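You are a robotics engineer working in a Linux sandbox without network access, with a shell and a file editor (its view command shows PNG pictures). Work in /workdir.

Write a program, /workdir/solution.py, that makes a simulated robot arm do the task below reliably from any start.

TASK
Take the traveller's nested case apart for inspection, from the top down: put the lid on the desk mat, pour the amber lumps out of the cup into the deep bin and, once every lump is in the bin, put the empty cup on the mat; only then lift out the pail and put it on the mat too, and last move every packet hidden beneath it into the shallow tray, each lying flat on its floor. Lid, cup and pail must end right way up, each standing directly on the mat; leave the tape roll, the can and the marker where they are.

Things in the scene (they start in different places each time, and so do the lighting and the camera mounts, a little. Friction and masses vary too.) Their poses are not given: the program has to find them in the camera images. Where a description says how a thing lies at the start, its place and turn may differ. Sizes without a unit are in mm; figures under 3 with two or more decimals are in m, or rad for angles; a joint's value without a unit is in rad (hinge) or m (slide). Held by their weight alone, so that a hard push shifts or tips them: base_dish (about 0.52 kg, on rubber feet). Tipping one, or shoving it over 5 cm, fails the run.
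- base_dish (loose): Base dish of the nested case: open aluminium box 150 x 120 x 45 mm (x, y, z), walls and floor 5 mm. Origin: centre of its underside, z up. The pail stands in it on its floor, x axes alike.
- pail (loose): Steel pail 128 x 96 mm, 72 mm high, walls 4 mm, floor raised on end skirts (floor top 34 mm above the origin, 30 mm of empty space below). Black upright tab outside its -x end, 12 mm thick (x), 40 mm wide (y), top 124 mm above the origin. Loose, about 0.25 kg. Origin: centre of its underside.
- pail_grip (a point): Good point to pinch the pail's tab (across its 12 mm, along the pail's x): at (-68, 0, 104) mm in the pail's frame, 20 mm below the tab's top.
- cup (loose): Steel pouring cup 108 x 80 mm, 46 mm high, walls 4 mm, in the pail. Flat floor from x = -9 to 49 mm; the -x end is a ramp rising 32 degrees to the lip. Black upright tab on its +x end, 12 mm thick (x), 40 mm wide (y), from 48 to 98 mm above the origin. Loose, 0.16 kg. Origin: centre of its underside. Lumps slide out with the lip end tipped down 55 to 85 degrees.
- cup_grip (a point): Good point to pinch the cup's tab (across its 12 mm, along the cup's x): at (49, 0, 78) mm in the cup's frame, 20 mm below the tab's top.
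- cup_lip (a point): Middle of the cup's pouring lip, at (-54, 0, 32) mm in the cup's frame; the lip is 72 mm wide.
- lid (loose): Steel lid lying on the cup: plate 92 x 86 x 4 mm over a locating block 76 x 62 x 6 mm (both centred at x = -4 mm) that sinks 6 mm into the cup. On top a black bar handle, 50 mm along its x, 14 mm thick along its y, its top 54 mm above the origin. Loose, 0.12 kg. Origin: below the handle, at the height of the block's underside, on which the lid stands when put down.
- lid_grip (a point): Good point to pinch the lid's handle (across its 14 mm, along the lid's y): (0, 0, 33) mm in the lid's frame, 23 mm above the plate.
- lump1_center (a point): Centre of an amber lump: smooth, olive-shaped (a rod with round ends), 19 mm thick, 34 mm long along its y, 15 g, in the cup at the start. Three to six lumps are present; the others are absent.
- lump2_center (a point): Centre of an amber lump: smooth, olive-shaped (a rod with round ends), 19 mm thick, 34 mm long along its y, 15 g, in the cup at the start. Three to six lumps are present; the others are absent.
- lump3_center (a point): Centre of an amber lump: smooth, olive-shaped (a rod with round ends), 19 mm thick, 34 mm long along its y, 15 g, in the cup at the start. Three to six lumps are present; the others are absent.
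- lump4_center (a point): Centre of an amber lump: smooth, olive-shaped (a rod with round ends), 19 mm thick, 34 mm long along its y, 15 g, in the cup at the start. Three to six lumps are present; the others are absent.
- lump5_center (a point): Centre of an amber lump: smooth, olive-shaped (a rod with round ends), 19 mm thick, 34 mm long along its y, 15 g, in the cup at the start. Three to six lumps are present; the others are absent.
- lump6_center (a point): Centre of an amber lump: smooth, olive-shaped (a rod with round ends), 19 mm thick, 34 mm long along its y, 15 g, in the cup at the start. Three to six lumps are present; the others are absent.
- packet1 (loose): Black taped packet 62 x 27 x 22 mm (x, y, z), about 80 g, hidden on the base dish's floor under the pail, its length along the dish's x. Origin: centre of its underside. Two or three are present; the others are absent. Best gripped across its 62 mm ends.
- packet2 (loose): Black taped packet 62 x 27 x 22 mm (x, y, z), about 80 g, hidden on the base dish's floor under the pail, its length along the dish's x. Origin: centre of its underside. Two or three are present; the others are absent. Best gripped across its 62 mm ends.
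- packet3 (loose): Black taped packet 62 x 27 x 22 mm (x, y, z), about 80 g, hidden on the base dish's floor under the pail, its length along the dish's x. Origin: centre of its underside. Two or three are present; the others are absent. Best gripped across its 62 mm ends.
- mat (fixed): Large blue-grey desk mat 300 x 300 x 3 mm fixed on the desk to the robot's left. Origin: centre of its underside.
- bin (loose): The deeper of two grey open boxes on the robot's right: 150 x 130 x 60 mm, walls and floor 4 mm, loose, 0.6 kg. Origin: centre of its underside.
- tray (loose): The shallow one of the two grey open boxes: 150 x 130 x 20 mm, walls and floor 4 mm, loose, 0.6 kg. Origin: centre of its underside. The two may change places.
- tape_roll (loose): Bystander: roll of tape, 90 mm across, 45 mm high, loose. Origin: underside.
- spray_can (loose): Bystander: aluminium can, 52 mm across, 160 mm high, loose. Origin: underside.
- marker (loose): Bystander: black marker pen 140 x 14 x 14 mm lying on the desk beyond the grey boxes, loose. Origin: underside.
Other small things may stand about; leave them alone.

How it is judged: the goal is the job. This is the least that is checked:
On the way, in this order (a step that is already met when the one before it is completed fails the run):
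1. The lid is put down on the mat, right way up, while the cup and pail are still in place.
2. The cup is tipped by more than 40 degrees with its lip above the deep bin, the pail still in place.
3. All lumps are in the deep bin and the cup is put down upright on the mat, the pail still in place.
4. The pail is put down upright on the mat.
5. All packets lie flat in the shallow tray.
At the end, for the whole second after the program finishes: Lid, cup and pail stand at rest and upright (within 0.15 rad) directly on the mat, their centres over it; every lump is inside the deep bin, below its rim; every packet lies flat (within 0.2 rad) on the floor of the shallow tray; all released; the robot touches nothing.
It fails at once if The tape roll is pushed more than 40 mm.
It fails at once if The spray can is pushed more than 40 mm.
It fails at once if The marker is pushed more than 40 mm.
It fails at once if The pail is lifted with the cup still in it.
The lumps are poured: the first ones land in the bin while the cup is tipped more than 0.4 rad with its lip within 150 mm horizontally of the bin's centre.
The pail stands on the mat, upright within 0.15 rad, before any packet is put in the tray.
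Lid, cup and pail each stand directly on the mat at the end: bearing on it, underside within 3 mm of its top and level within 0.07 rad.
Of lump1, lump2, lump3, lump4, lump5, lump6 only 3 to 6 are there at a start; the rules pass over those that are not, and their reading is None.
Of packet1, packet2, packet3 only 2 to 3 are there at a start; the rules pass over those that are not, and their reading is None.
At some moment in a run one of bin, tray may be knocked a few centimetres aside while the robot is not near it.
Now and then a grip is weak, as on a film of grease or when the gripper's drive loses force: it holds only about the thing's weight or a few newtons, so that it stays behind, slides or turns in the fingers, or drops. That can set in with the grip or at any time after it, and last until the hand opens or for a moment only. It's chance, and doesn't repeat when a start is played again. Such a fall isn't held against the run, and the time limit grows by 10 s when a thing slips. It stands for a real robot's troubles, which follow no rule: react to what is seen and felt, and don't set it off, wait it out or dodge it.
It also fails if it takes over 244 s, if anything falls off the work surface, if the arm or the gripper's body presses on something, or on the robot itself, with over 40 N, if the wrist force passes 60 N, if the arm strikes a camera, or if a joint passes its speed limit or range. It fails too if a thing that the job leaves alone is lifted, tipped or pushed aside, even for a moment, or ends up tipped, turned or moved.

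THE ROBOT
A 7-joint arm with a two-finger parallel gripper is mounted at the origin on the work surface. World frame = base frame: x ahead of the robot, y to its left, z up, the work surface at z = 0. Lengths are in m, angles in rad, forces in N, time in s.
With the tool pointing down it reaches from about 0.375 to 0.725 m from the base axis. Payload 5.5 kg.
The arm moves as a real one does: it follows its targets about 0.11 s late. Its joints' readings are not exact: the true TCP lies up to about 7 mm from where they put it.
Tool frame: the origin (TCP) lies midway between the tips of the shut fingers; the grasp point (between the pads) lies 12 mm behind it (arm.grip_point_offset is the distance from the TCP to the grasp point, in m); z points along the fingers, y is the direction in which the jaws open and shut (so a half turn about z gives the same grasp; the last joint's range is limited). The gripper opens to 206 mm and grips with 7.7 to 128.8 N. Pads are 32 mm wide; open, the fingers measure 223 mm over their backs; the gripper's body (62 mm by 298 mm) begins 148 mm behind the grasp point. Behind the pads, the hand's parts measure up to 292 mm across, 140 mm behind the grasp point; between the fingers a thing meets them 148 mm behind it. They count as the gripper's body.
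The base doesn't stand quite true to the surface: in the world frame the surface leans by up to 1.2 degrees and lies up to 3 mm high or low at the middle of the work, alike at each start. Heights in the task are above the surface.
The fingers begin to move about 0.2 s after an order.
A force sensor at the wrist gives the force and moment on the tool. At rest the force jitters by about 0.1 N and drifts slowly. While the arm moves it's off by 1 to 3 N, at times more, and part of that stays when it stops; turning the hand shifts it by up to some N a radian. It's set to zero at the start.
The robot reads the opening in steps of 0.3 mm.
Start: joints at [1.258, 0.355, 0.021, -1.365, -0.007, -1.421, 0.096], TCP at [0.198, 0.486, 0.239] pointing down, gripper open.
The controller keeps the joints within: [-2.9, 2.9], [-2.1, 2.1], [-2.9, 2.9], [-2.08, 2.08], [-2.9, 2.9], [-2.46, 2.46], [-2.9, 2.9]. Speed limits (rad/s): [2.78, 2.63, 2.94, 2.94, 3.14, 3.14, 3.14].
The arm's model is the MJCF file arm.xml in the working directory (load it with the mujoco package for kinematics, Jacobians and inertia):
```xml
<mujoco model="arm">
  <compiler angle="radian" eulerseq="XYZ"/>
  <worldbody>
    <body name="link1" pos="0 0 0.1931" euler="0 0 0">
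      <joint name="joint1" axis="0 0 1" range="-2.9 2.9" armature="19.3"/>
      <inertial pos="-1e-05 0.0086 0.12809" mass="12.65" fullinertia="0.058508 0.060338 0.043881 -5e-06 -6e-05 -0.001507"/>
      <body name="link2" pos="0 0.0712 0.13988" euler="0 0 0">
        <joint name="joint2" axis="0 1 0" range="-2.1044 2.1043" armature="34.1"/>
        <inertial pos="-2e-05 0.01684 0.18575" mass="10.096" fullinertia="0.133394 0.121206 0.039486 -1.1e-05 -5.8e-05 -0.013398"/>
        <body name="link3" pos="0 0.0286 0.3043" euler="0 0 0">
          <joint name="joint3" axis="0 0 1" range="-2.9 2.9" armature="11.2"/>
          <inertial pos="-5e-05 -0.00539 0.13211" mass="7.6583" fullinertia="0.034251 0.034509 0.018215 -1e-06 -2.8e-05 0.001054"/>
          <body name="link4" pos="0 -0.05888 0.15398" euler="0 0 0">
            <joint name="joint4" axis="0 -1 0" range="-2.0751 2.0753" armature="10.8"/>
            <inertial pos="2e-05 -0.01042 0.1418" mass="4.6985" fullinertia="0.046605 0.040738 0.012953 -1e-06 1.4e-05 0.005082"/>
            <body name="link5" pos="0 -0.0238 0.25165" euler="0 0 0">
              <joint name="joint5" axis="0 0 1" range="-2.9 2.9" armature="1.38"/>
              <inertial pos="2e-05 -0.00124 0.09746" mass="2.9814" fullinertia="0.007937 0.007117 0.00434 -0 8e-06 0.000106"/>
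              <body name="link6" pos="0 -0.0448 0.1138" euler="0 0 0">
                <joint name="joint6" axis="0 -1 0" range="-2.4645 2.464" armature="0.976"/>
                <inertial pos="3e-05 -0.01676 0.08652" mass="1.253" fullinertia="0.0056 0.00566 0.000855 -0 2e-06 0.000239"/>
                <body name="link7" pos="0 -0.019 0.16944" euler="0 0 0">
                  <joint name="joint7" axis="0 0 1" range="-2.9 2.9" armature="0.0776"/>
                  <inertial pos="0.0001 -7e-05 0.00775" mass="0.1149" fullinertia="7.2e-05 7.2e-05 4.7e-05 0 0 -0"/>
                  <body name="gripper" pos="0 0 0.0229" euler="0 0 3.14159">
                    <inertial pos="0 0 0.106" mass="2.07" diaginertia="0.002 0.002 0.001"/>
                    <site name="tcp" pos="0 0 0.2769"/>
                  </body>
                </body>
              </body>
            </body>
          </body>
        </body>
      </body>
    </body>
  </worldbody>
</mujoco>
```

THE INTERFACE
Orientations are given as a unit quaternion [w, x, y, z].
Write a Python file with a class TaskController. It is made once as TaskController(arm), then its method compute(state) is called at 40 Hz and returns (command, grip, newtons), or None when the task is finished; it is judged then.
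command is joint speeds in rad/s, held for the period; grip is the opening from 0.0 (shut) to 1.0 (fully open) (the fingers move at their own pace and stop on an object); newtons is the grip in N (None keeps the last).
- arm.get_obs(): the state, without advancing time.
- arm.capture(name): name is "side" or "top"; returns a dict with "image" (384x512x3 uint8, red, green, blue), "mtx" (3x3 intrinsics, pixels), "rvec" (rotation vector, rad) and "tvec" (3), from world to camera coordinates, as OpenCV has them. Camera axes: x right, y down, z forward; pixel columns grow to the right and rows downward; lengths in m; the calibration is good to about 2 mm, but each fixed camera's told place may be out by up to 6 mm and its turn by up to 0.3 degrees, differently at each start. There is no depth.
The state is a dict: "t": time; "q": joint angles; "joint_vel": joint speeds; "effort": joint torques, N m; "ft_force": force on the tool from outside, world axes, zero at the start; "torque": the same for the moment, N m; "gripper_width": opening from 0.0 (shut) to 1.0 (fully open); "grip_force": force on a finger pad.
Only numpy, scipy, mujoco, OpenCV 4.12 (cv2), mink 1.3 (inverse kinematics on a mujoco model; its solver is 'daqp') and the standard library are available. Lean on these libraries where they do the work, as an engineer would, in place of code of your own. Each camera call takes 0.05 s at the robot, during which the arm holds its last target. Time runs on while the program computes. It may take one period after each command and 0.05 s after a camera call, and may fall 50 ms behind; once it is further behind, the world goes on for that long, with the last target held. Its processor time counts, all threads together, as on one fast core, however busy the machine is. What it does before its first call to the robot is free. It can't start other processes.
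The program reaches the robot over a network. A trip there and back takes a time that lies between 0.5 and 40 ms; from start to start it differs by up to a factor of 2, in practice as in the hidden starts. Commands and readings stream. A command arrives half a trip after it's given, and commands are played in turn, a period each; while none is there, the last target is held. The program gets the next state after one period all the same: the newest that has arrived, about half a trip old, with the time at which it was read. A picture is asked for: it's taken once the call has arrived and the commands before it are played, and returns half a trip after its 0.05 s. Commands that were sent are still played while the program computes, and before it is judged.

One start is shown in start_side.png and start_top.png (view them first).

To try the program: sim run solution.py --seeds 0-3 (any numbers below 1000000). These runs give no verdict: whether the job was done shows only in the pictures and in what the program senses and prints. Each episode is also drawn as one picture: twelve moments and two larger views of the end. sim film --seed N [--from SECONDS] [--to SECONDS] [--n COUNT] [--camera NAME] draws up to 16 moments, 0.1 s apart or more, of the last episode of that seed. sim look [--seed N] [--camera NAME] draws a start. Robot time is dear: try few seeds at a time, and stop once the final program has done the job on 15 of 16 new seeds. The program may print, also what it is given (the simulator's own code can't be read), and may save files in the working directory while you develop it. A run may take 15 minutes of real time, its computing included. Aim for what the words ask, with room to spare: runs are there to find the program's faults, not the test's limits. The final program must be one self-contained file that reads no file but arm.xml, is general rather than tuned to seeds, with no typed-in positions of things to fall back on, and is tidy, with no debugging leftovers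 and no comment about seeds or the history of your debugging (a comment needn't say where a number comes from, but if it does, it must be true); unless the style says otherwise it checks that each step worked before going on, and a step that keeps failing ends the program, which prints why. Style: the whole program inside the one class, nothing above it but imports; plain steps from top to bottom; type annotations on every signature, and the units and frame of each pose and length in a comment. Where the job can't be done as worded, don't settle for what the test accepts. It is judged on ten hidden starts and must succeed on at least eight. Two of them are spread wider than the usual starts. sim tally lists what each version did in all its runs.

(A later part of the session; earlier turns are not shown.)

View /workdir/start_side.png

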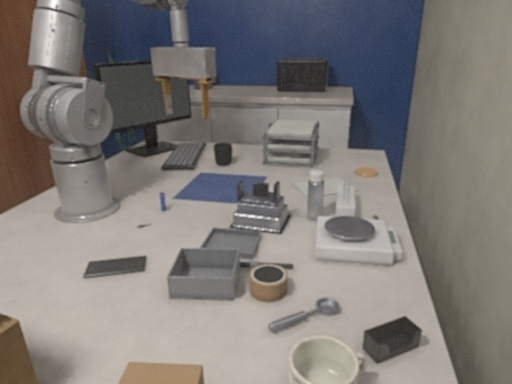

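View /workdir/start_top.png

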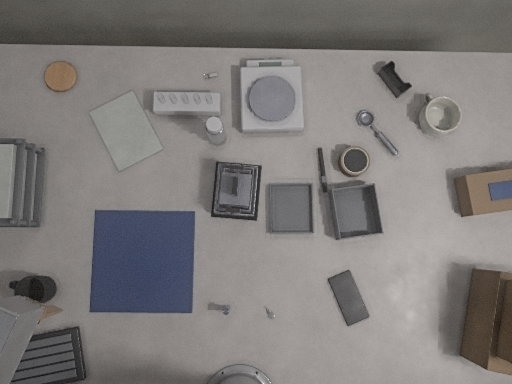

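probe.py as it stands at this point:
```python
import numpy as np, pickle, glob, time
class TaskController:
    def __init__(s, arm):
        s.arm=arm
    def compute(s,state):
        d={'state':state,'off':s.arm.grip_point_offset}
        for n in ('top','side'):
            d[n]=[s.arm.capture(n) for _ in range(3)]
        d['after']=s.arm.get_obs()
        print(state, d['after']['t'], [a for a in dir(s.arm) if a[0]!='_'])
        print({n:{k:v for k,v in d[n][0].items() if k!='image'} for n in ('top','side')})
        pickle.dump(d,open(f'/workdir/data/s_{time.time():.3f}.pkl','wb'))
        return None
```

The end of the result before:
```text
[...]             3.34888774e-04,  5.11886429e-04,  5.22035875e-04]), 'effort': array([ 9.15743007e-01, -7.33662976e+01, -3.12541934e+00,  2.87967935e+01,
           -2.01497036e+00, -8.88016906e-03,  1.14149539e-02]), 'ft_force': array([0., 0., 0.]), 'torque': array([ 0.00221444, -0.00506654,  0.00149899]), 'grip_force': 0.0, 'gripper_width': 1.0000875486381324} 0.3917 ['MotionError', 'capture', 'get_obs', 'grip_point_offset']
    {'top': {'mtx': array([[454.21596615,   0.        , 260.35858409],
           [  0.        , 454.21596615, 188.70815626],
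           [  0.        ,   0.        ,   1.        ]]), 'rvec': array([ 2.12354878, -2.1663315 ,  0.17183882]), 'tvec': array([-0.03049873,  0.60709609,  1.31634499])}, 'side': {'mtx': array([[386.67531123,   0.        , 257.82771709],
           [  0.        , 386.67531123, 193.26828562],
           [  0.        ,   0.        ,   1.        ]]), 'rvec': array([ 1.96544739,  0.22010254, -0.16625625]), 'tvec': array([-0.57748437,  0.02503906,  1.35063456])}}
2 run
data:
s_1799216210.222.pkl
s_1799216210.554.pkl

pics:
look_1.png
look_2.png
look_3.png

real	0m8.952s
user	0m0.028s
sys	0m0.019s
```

```bash
cd /workdir; sim run probe.py --seeds 2-23 | grep -c ran; cd data; i=0; for f in $(ls s_*.pkl|sort); do mv $f start$i.pkl; i=$((i+1)); done; cd ..; python -c "
import cv2,pickle,numpy as np
for n,(x,y,w,h) in {'top':(60,90,380,230),'side':(90,130,320,200)}.items():
  for k in range(2):
    ims=[pickle.load(open(f'data/start{i}.pkl','rb'))[n][0]['image'][y:y+h,x:x+w,::-1] for i in range(12*k,12*k+12)]
    cv2.imwrite(f'/tmp/m{n}{k}.png',cv2.resize(np.vstack([np.hstack(ims[r*3:r*3+3]) for r in range(4)]),None,fx=1.6,fy=1.6,interpolation=cv2.INTER_CUBIC))
d=pickle.load(open('data/start0.pkl','rb'))
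print(np.std(d['top'][0]['image']*1.-d['top'][1]['image']),d['off'])
for n in ('top','side'):
  R=cv2.Rodrigues(d[n][0]['rvec'])[0];print(-R.T@d[n][0]['tvec'],R[2])
"
```

View /tmp/mtop0.png

View /tmp/mtop1.png

View /tmp/mside0.png

```text
22
2.6236871141705302 0.0115
[ 0.39882251 -0.03108348  1.3936407 ] [ 0.15227435 -0.00845    -0.98830214]
[ 0.85414927 -1.06412718  0.54441825] [-0.21785409  0.89364255 -0.39235519]
```

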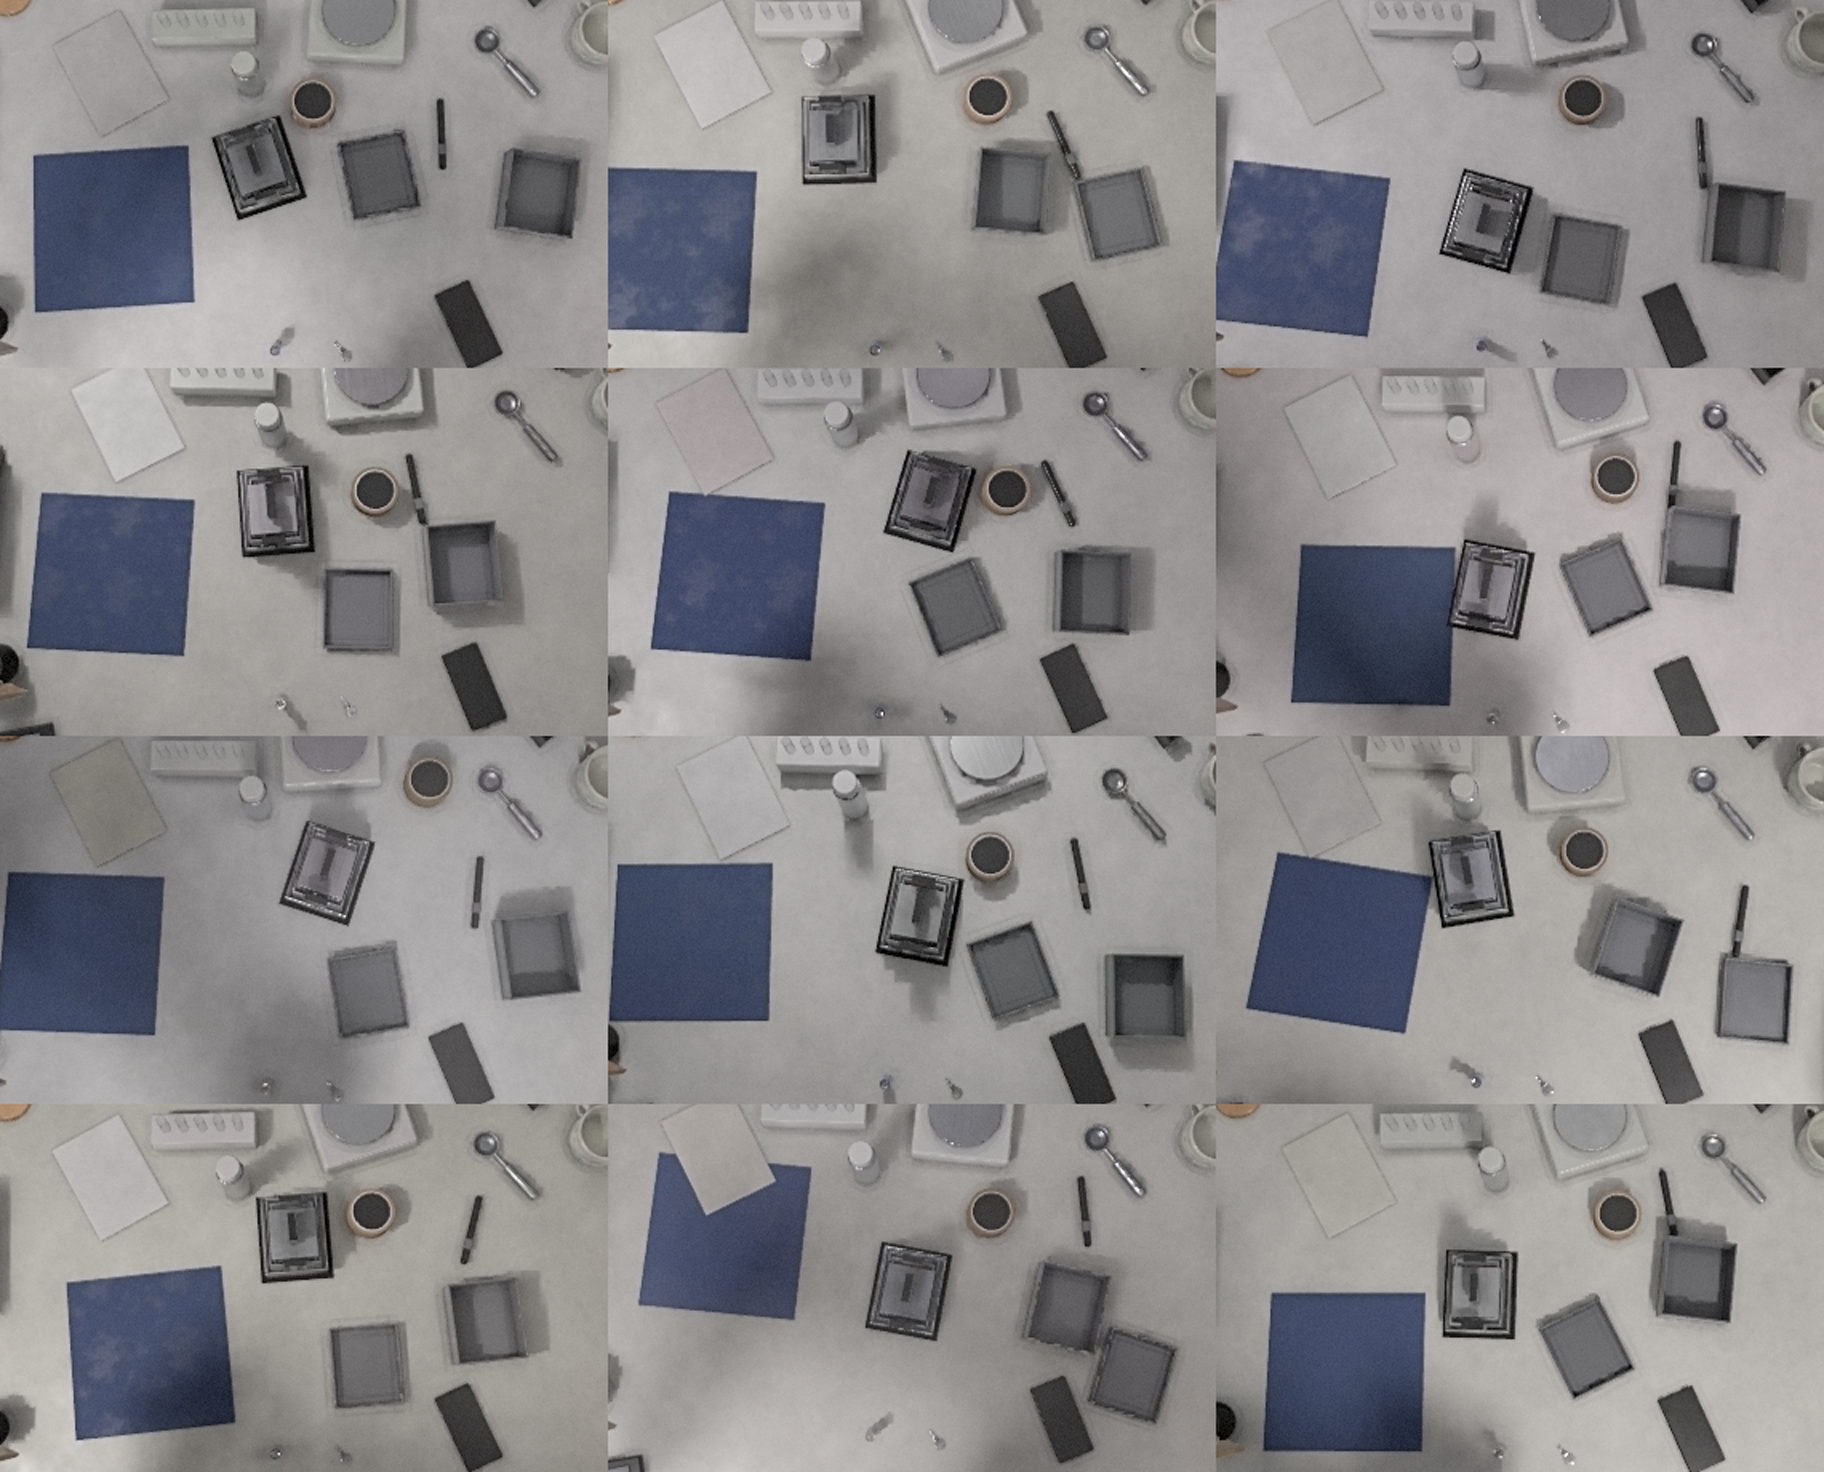

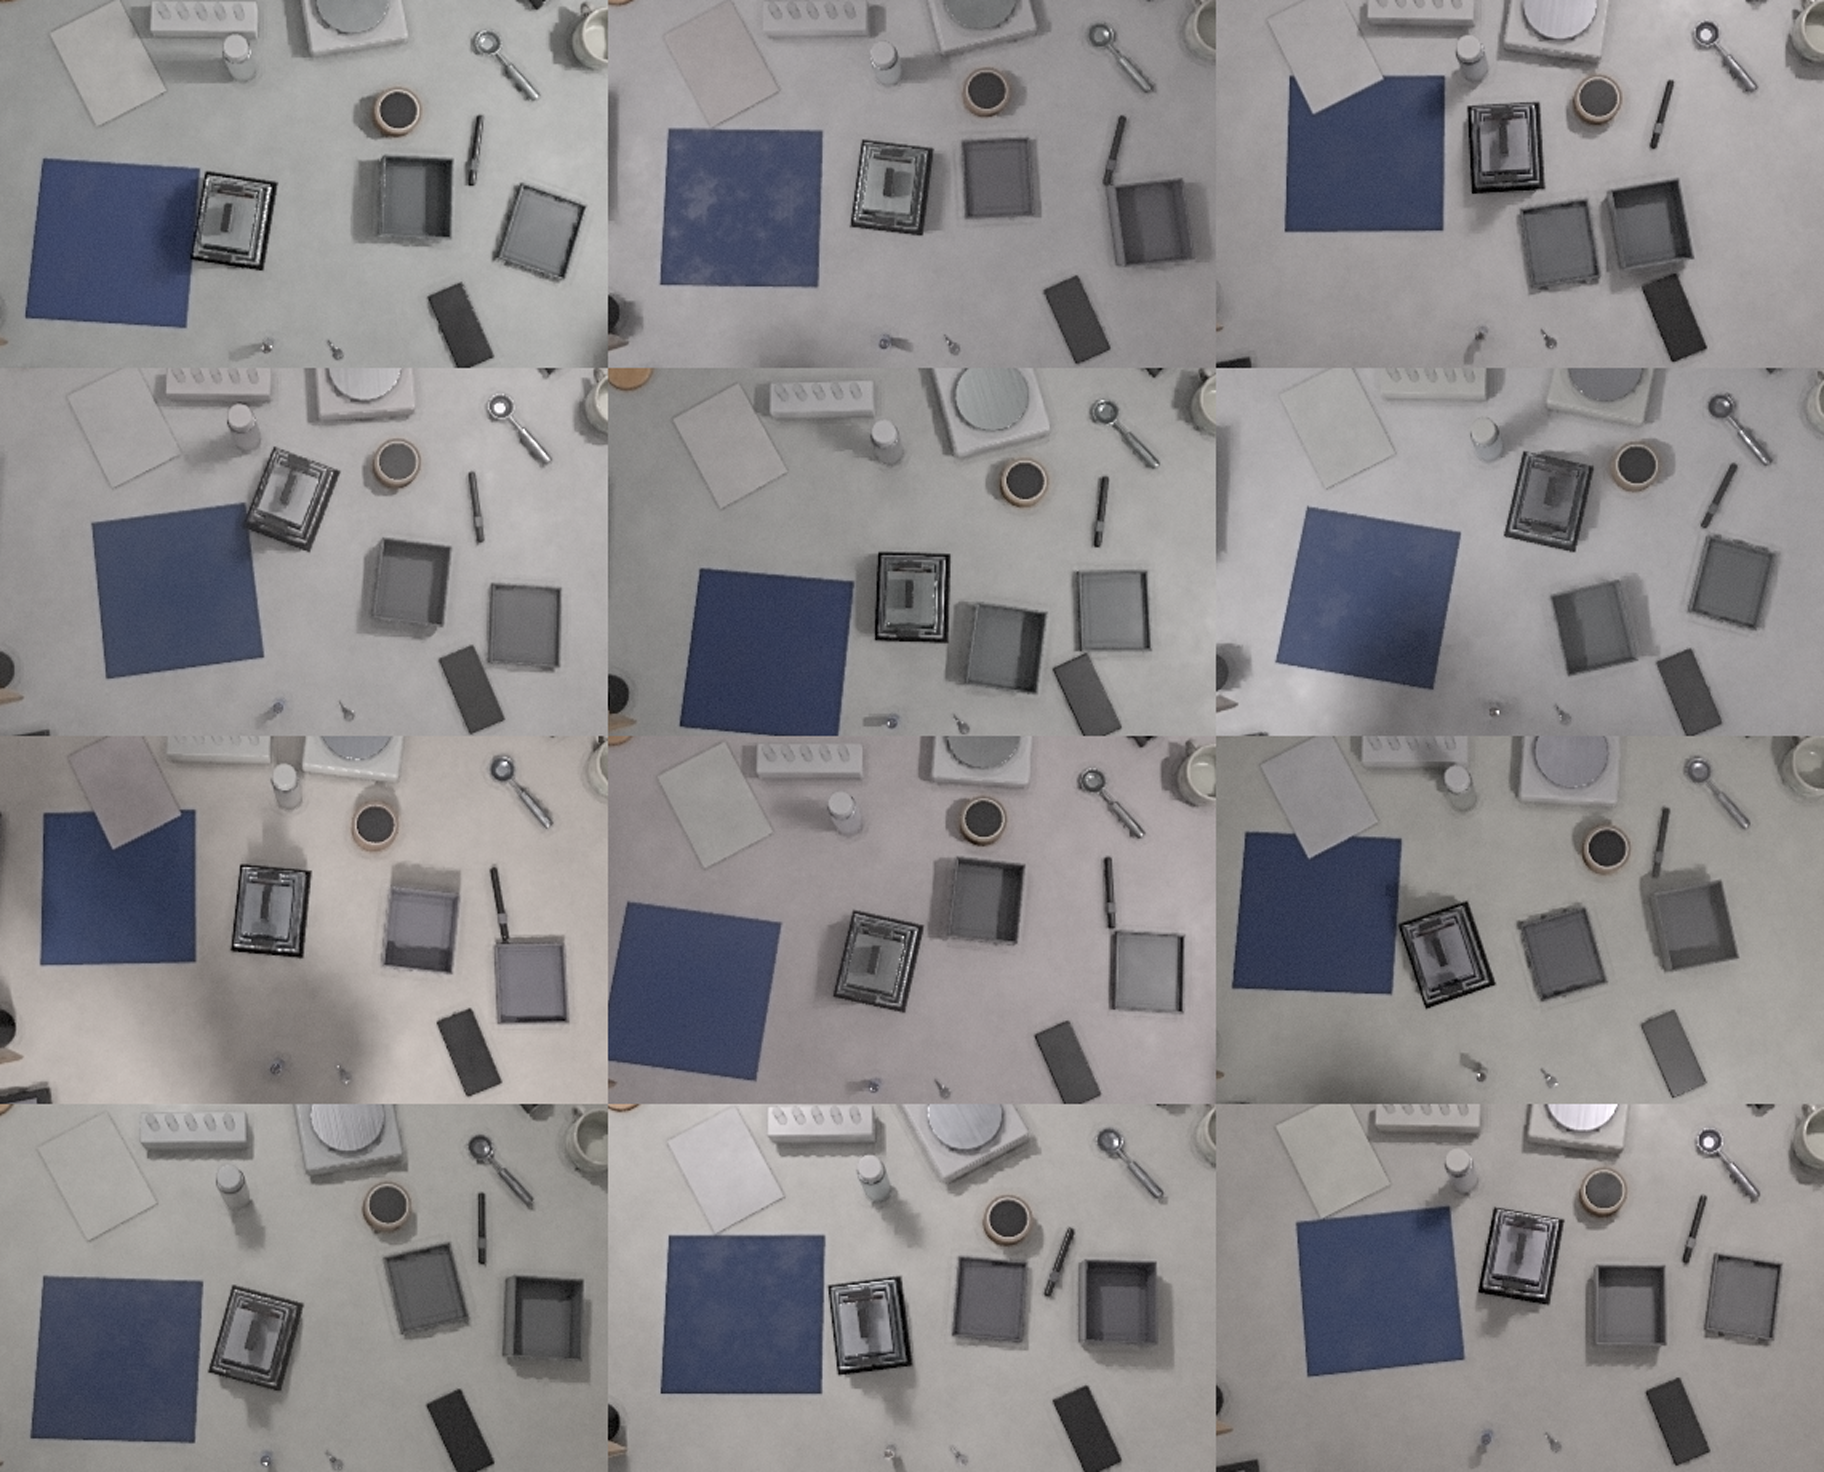

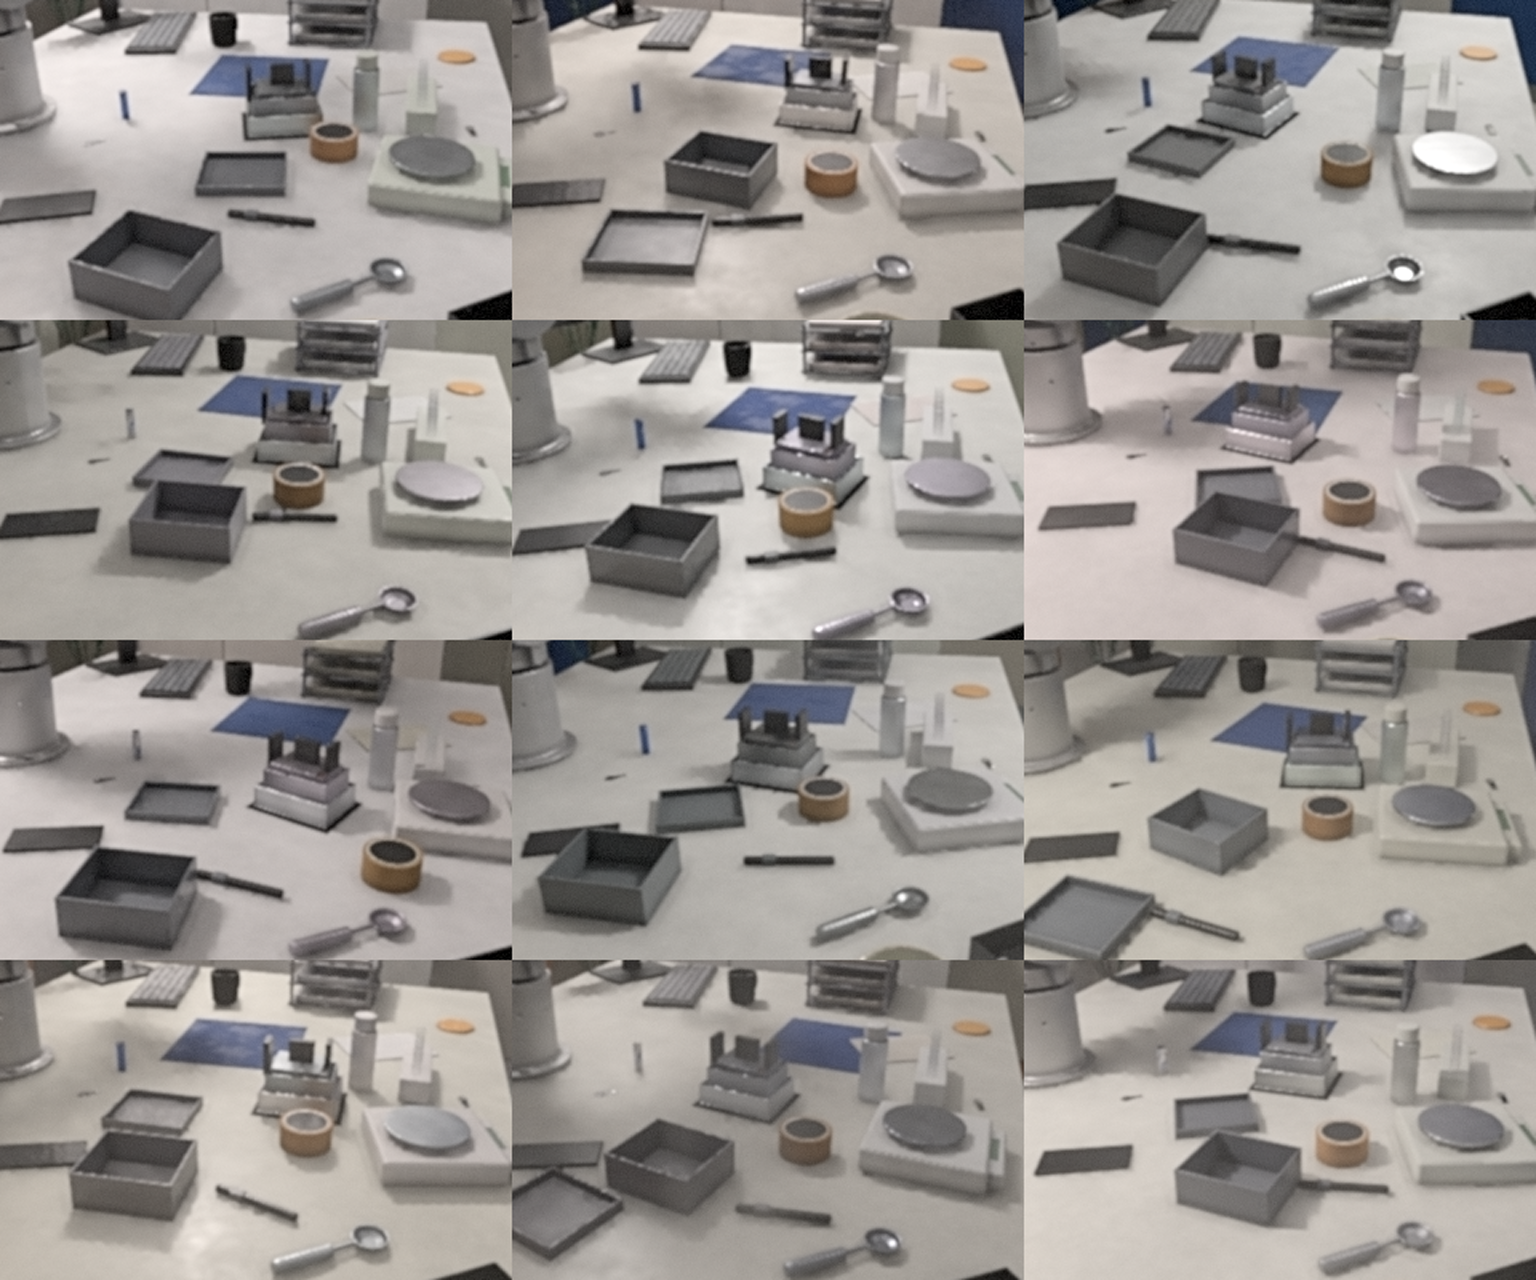

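```bash
cd /workdir; cat > /tmp/lib.py <<'E'
import cv2,pickle,numpy as np
def load(i):
    d=pickle.load(open(f'/workdir/data/start{i}.pkl','rb'));o={}
    for n in('top','side'):
        c=dict(d[n][0]);c['image']=np.mean([k['image'] for k in d[n]],0).astype(np.float32);o[n]=c
    return o
def proj(c,P):
    R=cv2.Rodrigues(c['rvec'])[0];p=(P@R.T+c['tvec'])@c['mtx'].T;return p[...,:2]/p[...,2:]
def rect(c,x0,x1,y0,y1,z,s):
    X,Y=np.meshgrid(np.arange(x1,x0,-s),np.arange(y1,y0,-s),indexing='ij')
    uv=proj(c,np.stack([X,Y,X*0+z],-1)).astype(np.float32)
    return cv2.remap(c['image'],uv[...,0],uv[...,1],cv2.INTER_CUBIC)
def save(n,im): cv2.imwrite(f'/tmp/{n}.png',np.clip(im[...,::-1],0,255).astype(np.uint8))
E
cd /tmp; python -c "
from lib import *
o=[]
for i in (1,8,16):
  c=load(i);a=[rect(c[n],.3,.95,-.55,.6,0,.0012) for n in('top','side')]
  o.append(np.hstack(a))
save('a',np.vstack(o))
"
```

View /tmp/a.png

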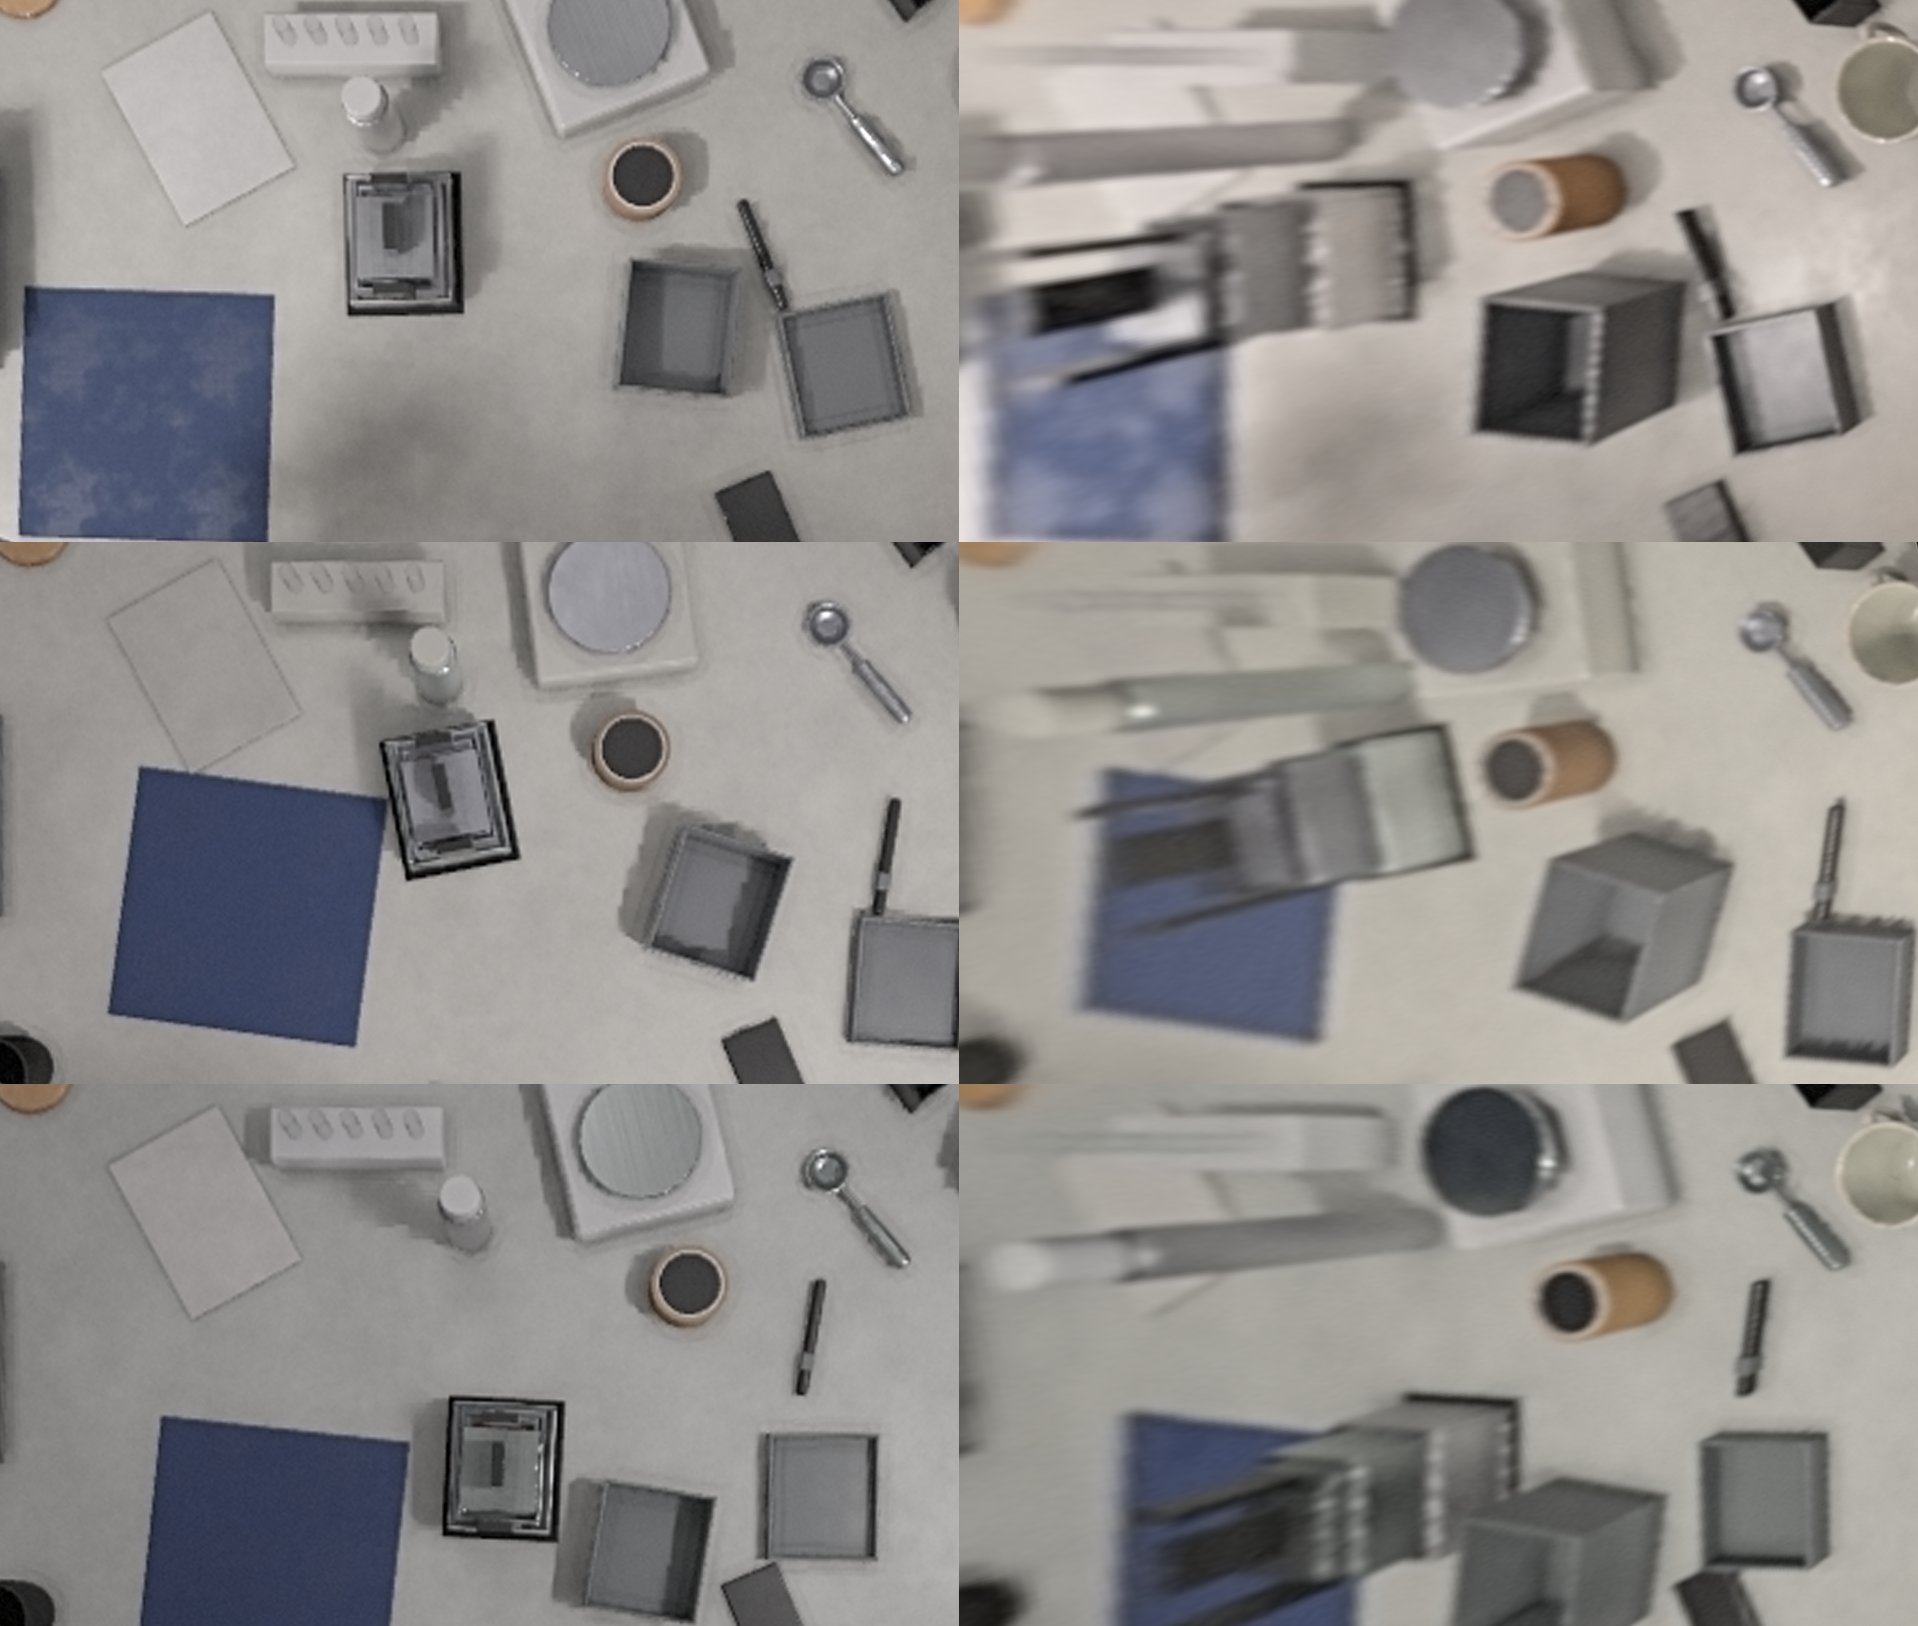

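```bash
cd /tmp; cat > m1.py <<'E'
from lib import *
from scipy.optimize import minimize
def grad(c,s):
    g=np.log(cv2.GaussianBlur(c['image'].mean(2),(0,0),s)+10)
    return np.dstack([cv2.Sobel(g,-1,1,0)/8,cv2.Sobel(g,-1,0,1)/8])
def rectpts(a,b,z,n=12):
    t=np.linspace(-.85,.85,n);P=[];N=[]
    for s in(-1,1):
        P+=[[s*a/2,k*b/2,z] for k in t]+[[k*a/2,s*b/2,z] for k in t];N+=[[s,0,0]]*n+[[0,s,0]]*n
    return np.array(P),np.array(N,float)
def place(poses,P):
    c,s=np.cos(poses[:,2:3]),np.sin(poses[:,2:3])
    return np.stack([poses[:,:1]+c*P[:,0]-s*P[:,1],poses[:,1:2]+s*P[:,0]+c*P[:,1],0*c+P[:,2]],-1)
def score(c,G,poses,P,N,sat):
    u=proj(c,place(poses,P));n=proj(c,place(poses,P+N*.001))-u;n/=np.linalg.norm(n,axis=-1,keepdims=True)
    u=u.astype(np.float32);g=cv2.remap(G,u[...,0],u[...,1],cv2.INTER_LINEAR)
    return np.tanh((g*n).sum(-1)/sat).mean(1)
def grid(*a): return np.stack(np.meshgrid(*a,indexing='ij'),-1).reshape(-1,len(a))
if __name__=='__main__':
  o=[];res=[]
  for i in range(24):
    c=load(i);t=c['top']
    ps=grid(np.arange(.4,.75,.007),np.arange(-.15,.2,.007),np.arange(-.5,.51,.1))
    P,N=rectpts(.168,.138,.002,6);s=score(t,grad(t,1.5),ps,P,N,.15);p=ps[s.argmax()]
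    G=grad(t,.6)
    r=minimize(lambda v:-score(t,G,v[None,:3]*[.01,.01,.1],*rectpts(v[3]*.01,v[4]*.01,.002),.5)[0],np.r_[p/[.01,.01,.1],16.8,13.8],method='Powell')
    p=r.x[:3]*[.01,.01,.1];print(i,p.round(3),r.x[3:].round(2),round(s.max(),2),round(r.fun,2));res.append(p)
    for n,z in(('top',.085),):
        g=grid(np.arange(.11,-.11,-.0007),np.arange(.09,-.09,-.0007));u=proj(c[n],place(p[None],np.c_[g,g[:,0]*0+z]))[0].astype(np.float32).reshape(315,-1,2)
        o.append(cv2.remap(c[n]['image'],u[...,0],u[...,1],cv2.INTER_CUBIC)*1.3)
  np.save('case.npy',res)
  save('a',np.vstack([np.hstack(o[k*6:k*6+6]) for k in range(4)]))
E
python m1.py
```

View /tmp/a.png

```text
0 [0.599 0.078 0.302] [16.99 13.81] 0.78 -0.76
1 [0.658 0.116 0.026] [17.05 13.94] 0.69 -0.58
2 [ 0.5    0.039 -0.253] [16.98 13.96] 0.73 -0.78
3 [0.626 0.06  0.106] [17.12 13.96] 0.78 -0.66
4 [ 0.658 -0.057 -0.299] [17.02 13.84] 0.84 -0.71
5 [ 0.501  0.055 -0.178] [16.94 13.88] 0.55 -0.7
6 [ 0.664 -0.069 -0.31 ] [17.11 14.  ] 0.61 -0.57
7 [ 0.578 -0.014 -0.16 ] [17.14 13.86] 0.67 -0.72
8 [0.642 0.062 0.192] [17.18 13.92] 0.68 -0.69
9 [0.679 0.002 0.053] [17.   13.92] 0.7 -0.71
10 [ 0.537 -0.019 -0.158] [17.04 13.94] 0.56 -0.62
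11 [ 0.553  0.078 -0.036] [17.01 13.94] 0.69 -0.69
12 [ 0.497  0.128 -0.142] [16.86 13.76] 0.41 -0.52
13 [ 0.564  0.033 -0.135] [17.03 14.03] 0.61 -0.6
14 [0.614 0.009 0.081] [17.05 13.94] 0.79 -0.73
15 [ 0.657  0.03  -0.345] [17.08 14.08] 0.56 -0.48
16 [ 0.489 -0.003 -0.052] [16.89 13.91] 0.73 -0.79
17 [ 0.65  -0.047 -0.21 ] [17.06 13.96] 0.7 -0.58
18 [ 0.561  0.066 -0.071] [16.94 13.84] 0.79 -0.73
19 [ 0.501  0.041 -0.219] [16.93 13.83] 0.55 -0.6
20 [0.487 0.105 0.328] [16.94 13.93] 0.66 -0.79
21 [ 0.49   0.065 -0.279] [17.07 14.03] 0.66 -0.59
22 [0.496 0.079 0.121] [17.03 13.95] 0.63 -0.74
23 [ 0.612 -0.018 -0.161] [17.18 13.94] 0.72 -0.68
```

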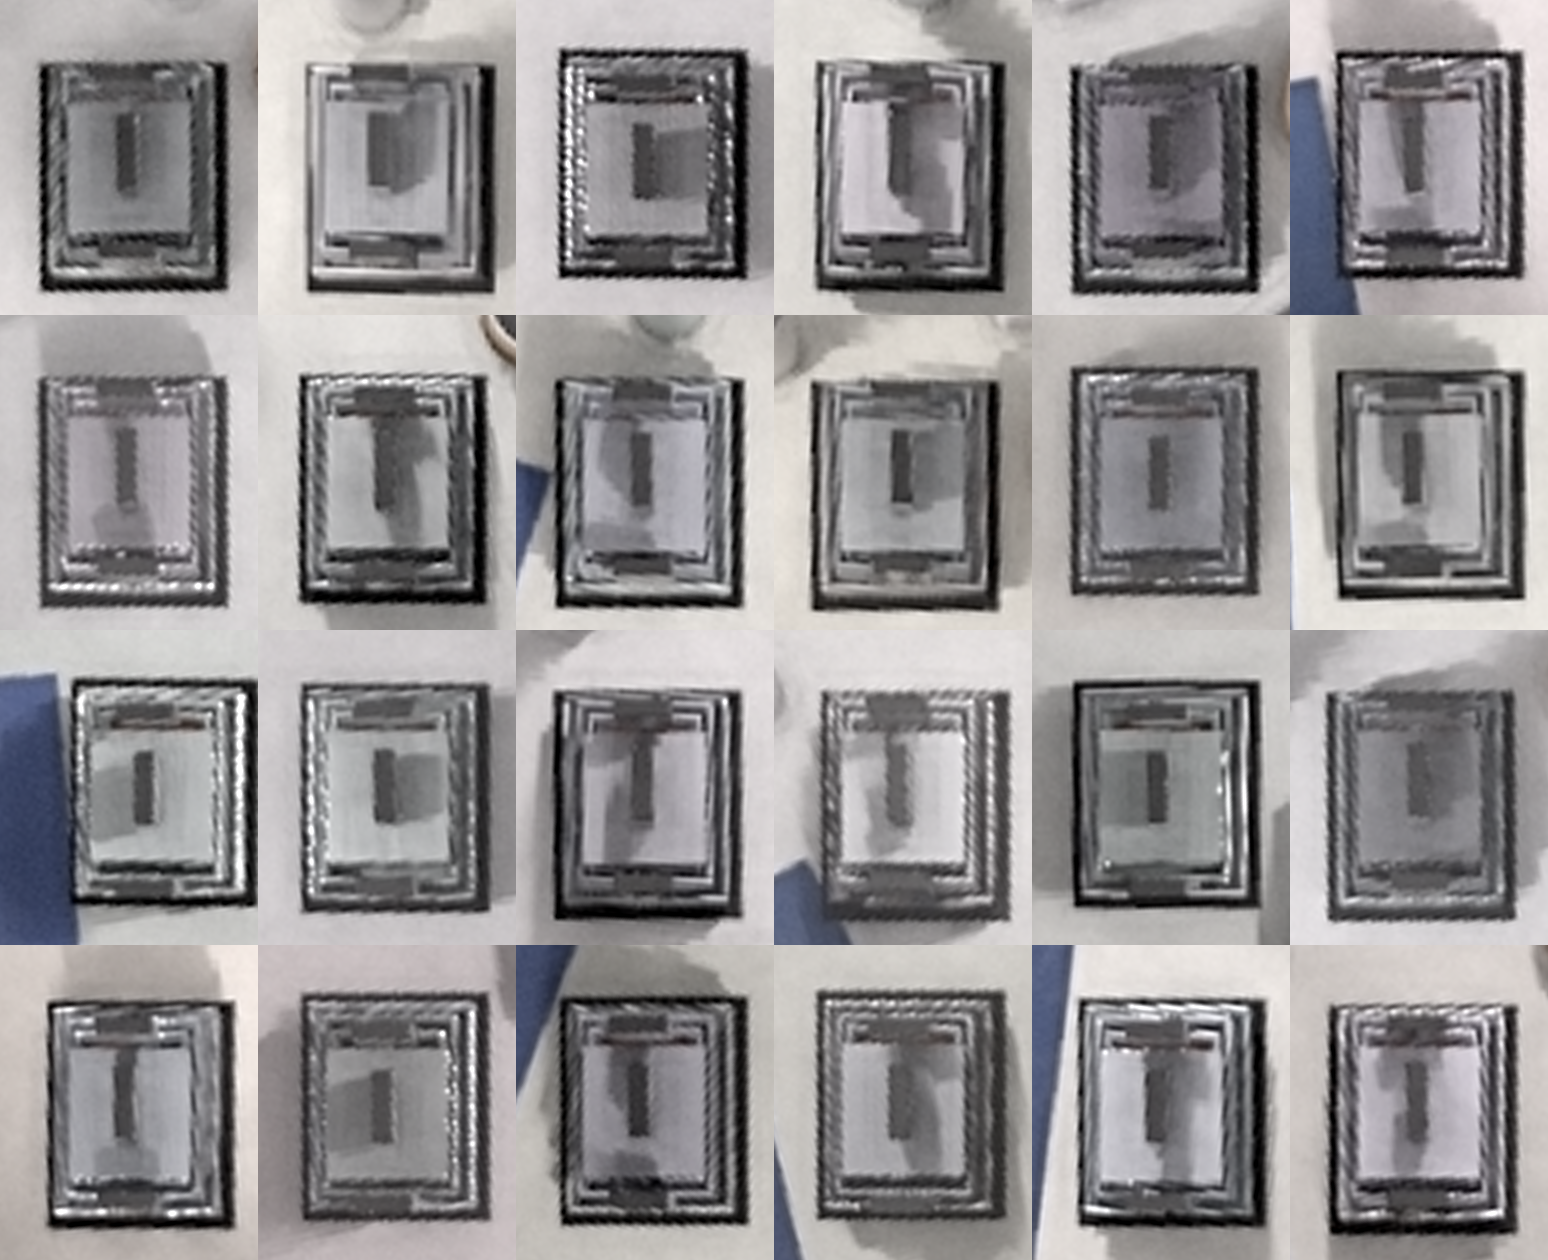

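```bash
cd /workdir; cat > explore.py <<'E'
import numpy as np, pickle, time, mujoco, mink
from scipy.spatial.transform import Rotation as Rot, Slerp
from scipy.interpolate import CubicSpline
CASES={0:(.599,.078,.302),16:(.489,-.003,-.052)}
class TaskController:
    def __init__(s, arm):
        s.arm=arm; s.m=mujoco.MjModel.from_xml_path('arm.xml'); s.c=mink.Configuration(s.m)
        s.ft=mink.FrameTask('tcp','site',1.,.3); s.pt=mink.PostureTask(s.m,cost=np.array([0,0,.01,0,0,0,0])+1e-4)
        s.g=1.;s.n=40.;s.gen=s.run();s.log=[];s.pics=[];s.q=None;s.tag=''
    def compute(s,state):
        s.s=state
        if s.q is None: s.q=state['q'].copy()
        try: q=next(s.gen)
        except StopIteration:
            pickle.dump((s.log,s.pics),open(f'/workdir/data/ex_{time.time():.0f}.pkl','wb'));return None
        v=(q-s.q)*40;s.q=q.copy();s.log.append(dict(state,qc=q,tag=s.tag,g=s.g));return v,s.g,s.n
    def fk(s,q):
        s.c.update(q);T=s.c.get_transform_frame_to_world('tcp','site');return T.translation().copy(),T.rotation().as_matrix()
    def ik(s,p,R,q):
        s.c.update(q);s.ft.set_target(mink.SE3.from_rotation_and_translation(mink.SO3.from_matrix(R),p));qq=q.copy();qq[2]*=.9;s.pt.set_target(qq)
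        for i in range(3):
            s.c.integrate_inplace(mink.solve_ik(s.c,[s.ft,s.pt],1.,'daqp',damping=1e-6),1.)
        return s.c.q.copy()
    def down(s,yaw,tx=0,ty=0):
        return (Rot.from_euler('z',yaw-np.pi/2)*Rot.from_euler('y',np.pi)*Rot.from_euler('x',tx)*Rot.from_euler('y',ty)).as_matrix()
    def move(s,p,R=None,v=.25,guard=None):
        p=np.array(p,float);p0,R0=s.fk(s.q);R=R0 if R is None else R
        a=Rot.from_matrix(R0.T@R).magnitude();L=np.linalg.norm(p-p0);n=int(max(L/.015,a/.06))+3
        u=np.linspace(0,1,n);Rs=Slerp([0,1],Rot.from_matrix([R0,R]))(u).as_matrix();Q=[s.q]
        for k in range(1,n):Q.append(s.ik(p0+(p-p0)*u[k],Rs[k],Q[-1]))
        sp=CubicSpline(u,Q);T=max(L/v,np.abs(sp(u,1)).max()/1.2,.3)
        N=int(T*40);w=np.convolve(np.ones(N),np.hanning(16));w=np.cumsum(w)/w.sum()
        f0=s.s['ft_force'].copy()
        for k in w:
            if guard and s.s['ft_force'][2]-f0[2]>guard:
                print(s.tag,'touch',s.fk(s.s['q'])[0].round(4),s.fk(s.q)[0].round(4));break
            yield sp(k)
        yield from s.wait(.3)
    def wait(s,t):
        for i in range(int(t*40)):yield s.q
    def pic(s,tag):
        s.pics.append(dict(tag=tag,state=s.s,pose=s.fk(s.s['q']),top=s.arm.capture('top'),side=s.arm.capture('side')))
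    def grip(s,w,n=40.,t=1.2):
        s.g=w/.206;s.n=n;yield from s.wait(t)
    def run(s):
        print(s.fk(s.q));x,y,a=CASES[0];h=np.pi/2
        def at(dx,dy,z):return np.array([x+dx*np.cos(a)-dy*np.sin(a),y+dx*np.sin(a)+dy*np.cos(a),z])
        R0=s.fk(s.q)[1];print(s.down(0),s.down(np.pi))
        b=0 if np.trace(R0.T@s.down(0))>np.trace(R0.T@s.down(np.pi)) else np.pi
        print(b);b=b-h if b else b-h
        s.pic('start')
        for p,yaw,ty in (([.45,.3,.2],0,0),([.55,.05,.22],0,0),([.55,.05,.22],0,.35),([.55,.05,.22],0,-.35),([.5,-.3,.2],-.5,0)):
            yield from s.move(p,s.down(b+yaw,0,ty));s.pic('cal');print(s.q.round(2))
        s.tag='touch';yield from s.grip(0,t=2.5);s.pic('shut')
        for p in ([.42,-.12],[.42,.08],[.42,.35],[.58,.3]):
            yield from s.move(p+[.2],s.down(b));yield from s.move(p+[.02]);yield from s.move(p+[-.015],v=.015,guard=4);s.pic('touch');yield from s.move(p+[.2])
        s.tag='lid';yield from s.grip(.05)
        yield from s.move(at(0,0,.2),s.down(b+a));yield from s.move(at(0,0,.103),v=.08,guard=8);s.pic('lid');yield from s.grip(0)
        yield from s.move(at(0,0,.2),v=.1);s.pic('lidup');yield from s.move([.4,.25,.2]);yield from s.move([.4,.25,.04]);yield from s.move([.4,.25,.01],v=.015,guard=4);yield from s.grip(.05);yield from s.move([.4,.25,.2]);s.pic('lid off')
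        s.tag='cup';yield from s.grip(.04,t=.1)
        yield from s.move(at(.049,0,.2),s.down(b+a+h));yield from s.move(at(.049,0,.108),v=.08,guard=8);s.pic('cup');yield from s.grip(0,60)
        yield from s.move(at(.049,0,.23),v=.1);s.pic('cupup');yield from s.move([.6,.42,.23],s.down(b+h));yield from s.move([.6,.42,.085]);yield from s.move([.6,.42,.05],v=.015,guard=4);yield from s.grip(.04);yield from s.move([.6,.42,.2])
        s.tag='pail'
        yield from s.move(at(-.068,0,.2),s.down(b+a+h));yield from s.move(at(-.068,0,.1),v=.08,guard=8);s.pic('pail');yield from s.grip(0,60)
        yield from s.move(at(-.068,0,.23),v=.1);s.pic('pailup');yield from s.move([.35,.42,.23],s.down(b+h));yield from s.move([.35,.42,.11]);yield from s.move([.35,.42,.07],v=.015,guard=4);yield from s.grip(.04);yield from s.move([.35,.42,.22])
        yield from s.move([.2,.48,.24]);s.pic('end')
E
time sim run explore.py --seeds 0; ls pics data | grep -v start
```

```text
seed 0: stopped at 16.89 s: the force at the wrist passed 60 N (16.89 s)
  peaks (forces smoothed over 0.04 s; joint_speed as a share of its limit): {'wrist_N': 61.11, 'joint_speed': 0.43}
  printed:
    (array([0.19783861, 0.48587409, 0.23810811]), array([[ 3.77227711e-01,  9.26120445e-01, -4.17710476e-04],
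           [ 9.26120029e-01, -3.77227939e-01, -8.80241781e-04],
           [-9.72781972e-04, -5.47984452e-05, -9.99999525e-01]]))
    [[-2.22044605e-16  1.00000000e+00  2.46519033e-32]
     [ 1.00000000e+00  2.22044605e-16 -1.22464680e-16]
     [-1.22464680e-16  0.00000000e+00 -1.00000000e+00]] [[-2.22044605e-16 -1.00000000e+00  2.46519033e-32]
     [-1.00000000e+00  2.22044605e-16  1.22464680e-16]
     [-1.22464680e-16  0.00000000e+00 -1.00000000e+00]]
    0
    [ 0.67  0.41  0.   -1.39 -0.   -1.34  0.68]
    [ 0.18  0.43  0.   -1.31 -0.   -1.4   0.18]
    [ 0.25  0.1   0.   -1.84 -0.11 -0.86  0.3 ]
    [ 0.14  0.86  0.   -0.63  0.05 -2.    0.15]
    [-0.46  0.5  -0.   -1.24  0.   -1.39  0.04]
    touch touch [ 0.4207 -0.1201  0.0035] [ 0.42   -0.12    0.0014]
seed 0 drawn, picture: /workdir/pics/film_25_0.png
1 run
data:

pics:
film_25_0.png
look_1.png
look_2.png
look_3.png

real	0m32.155s
user	0m0.027s
sys	0m0.030s
```

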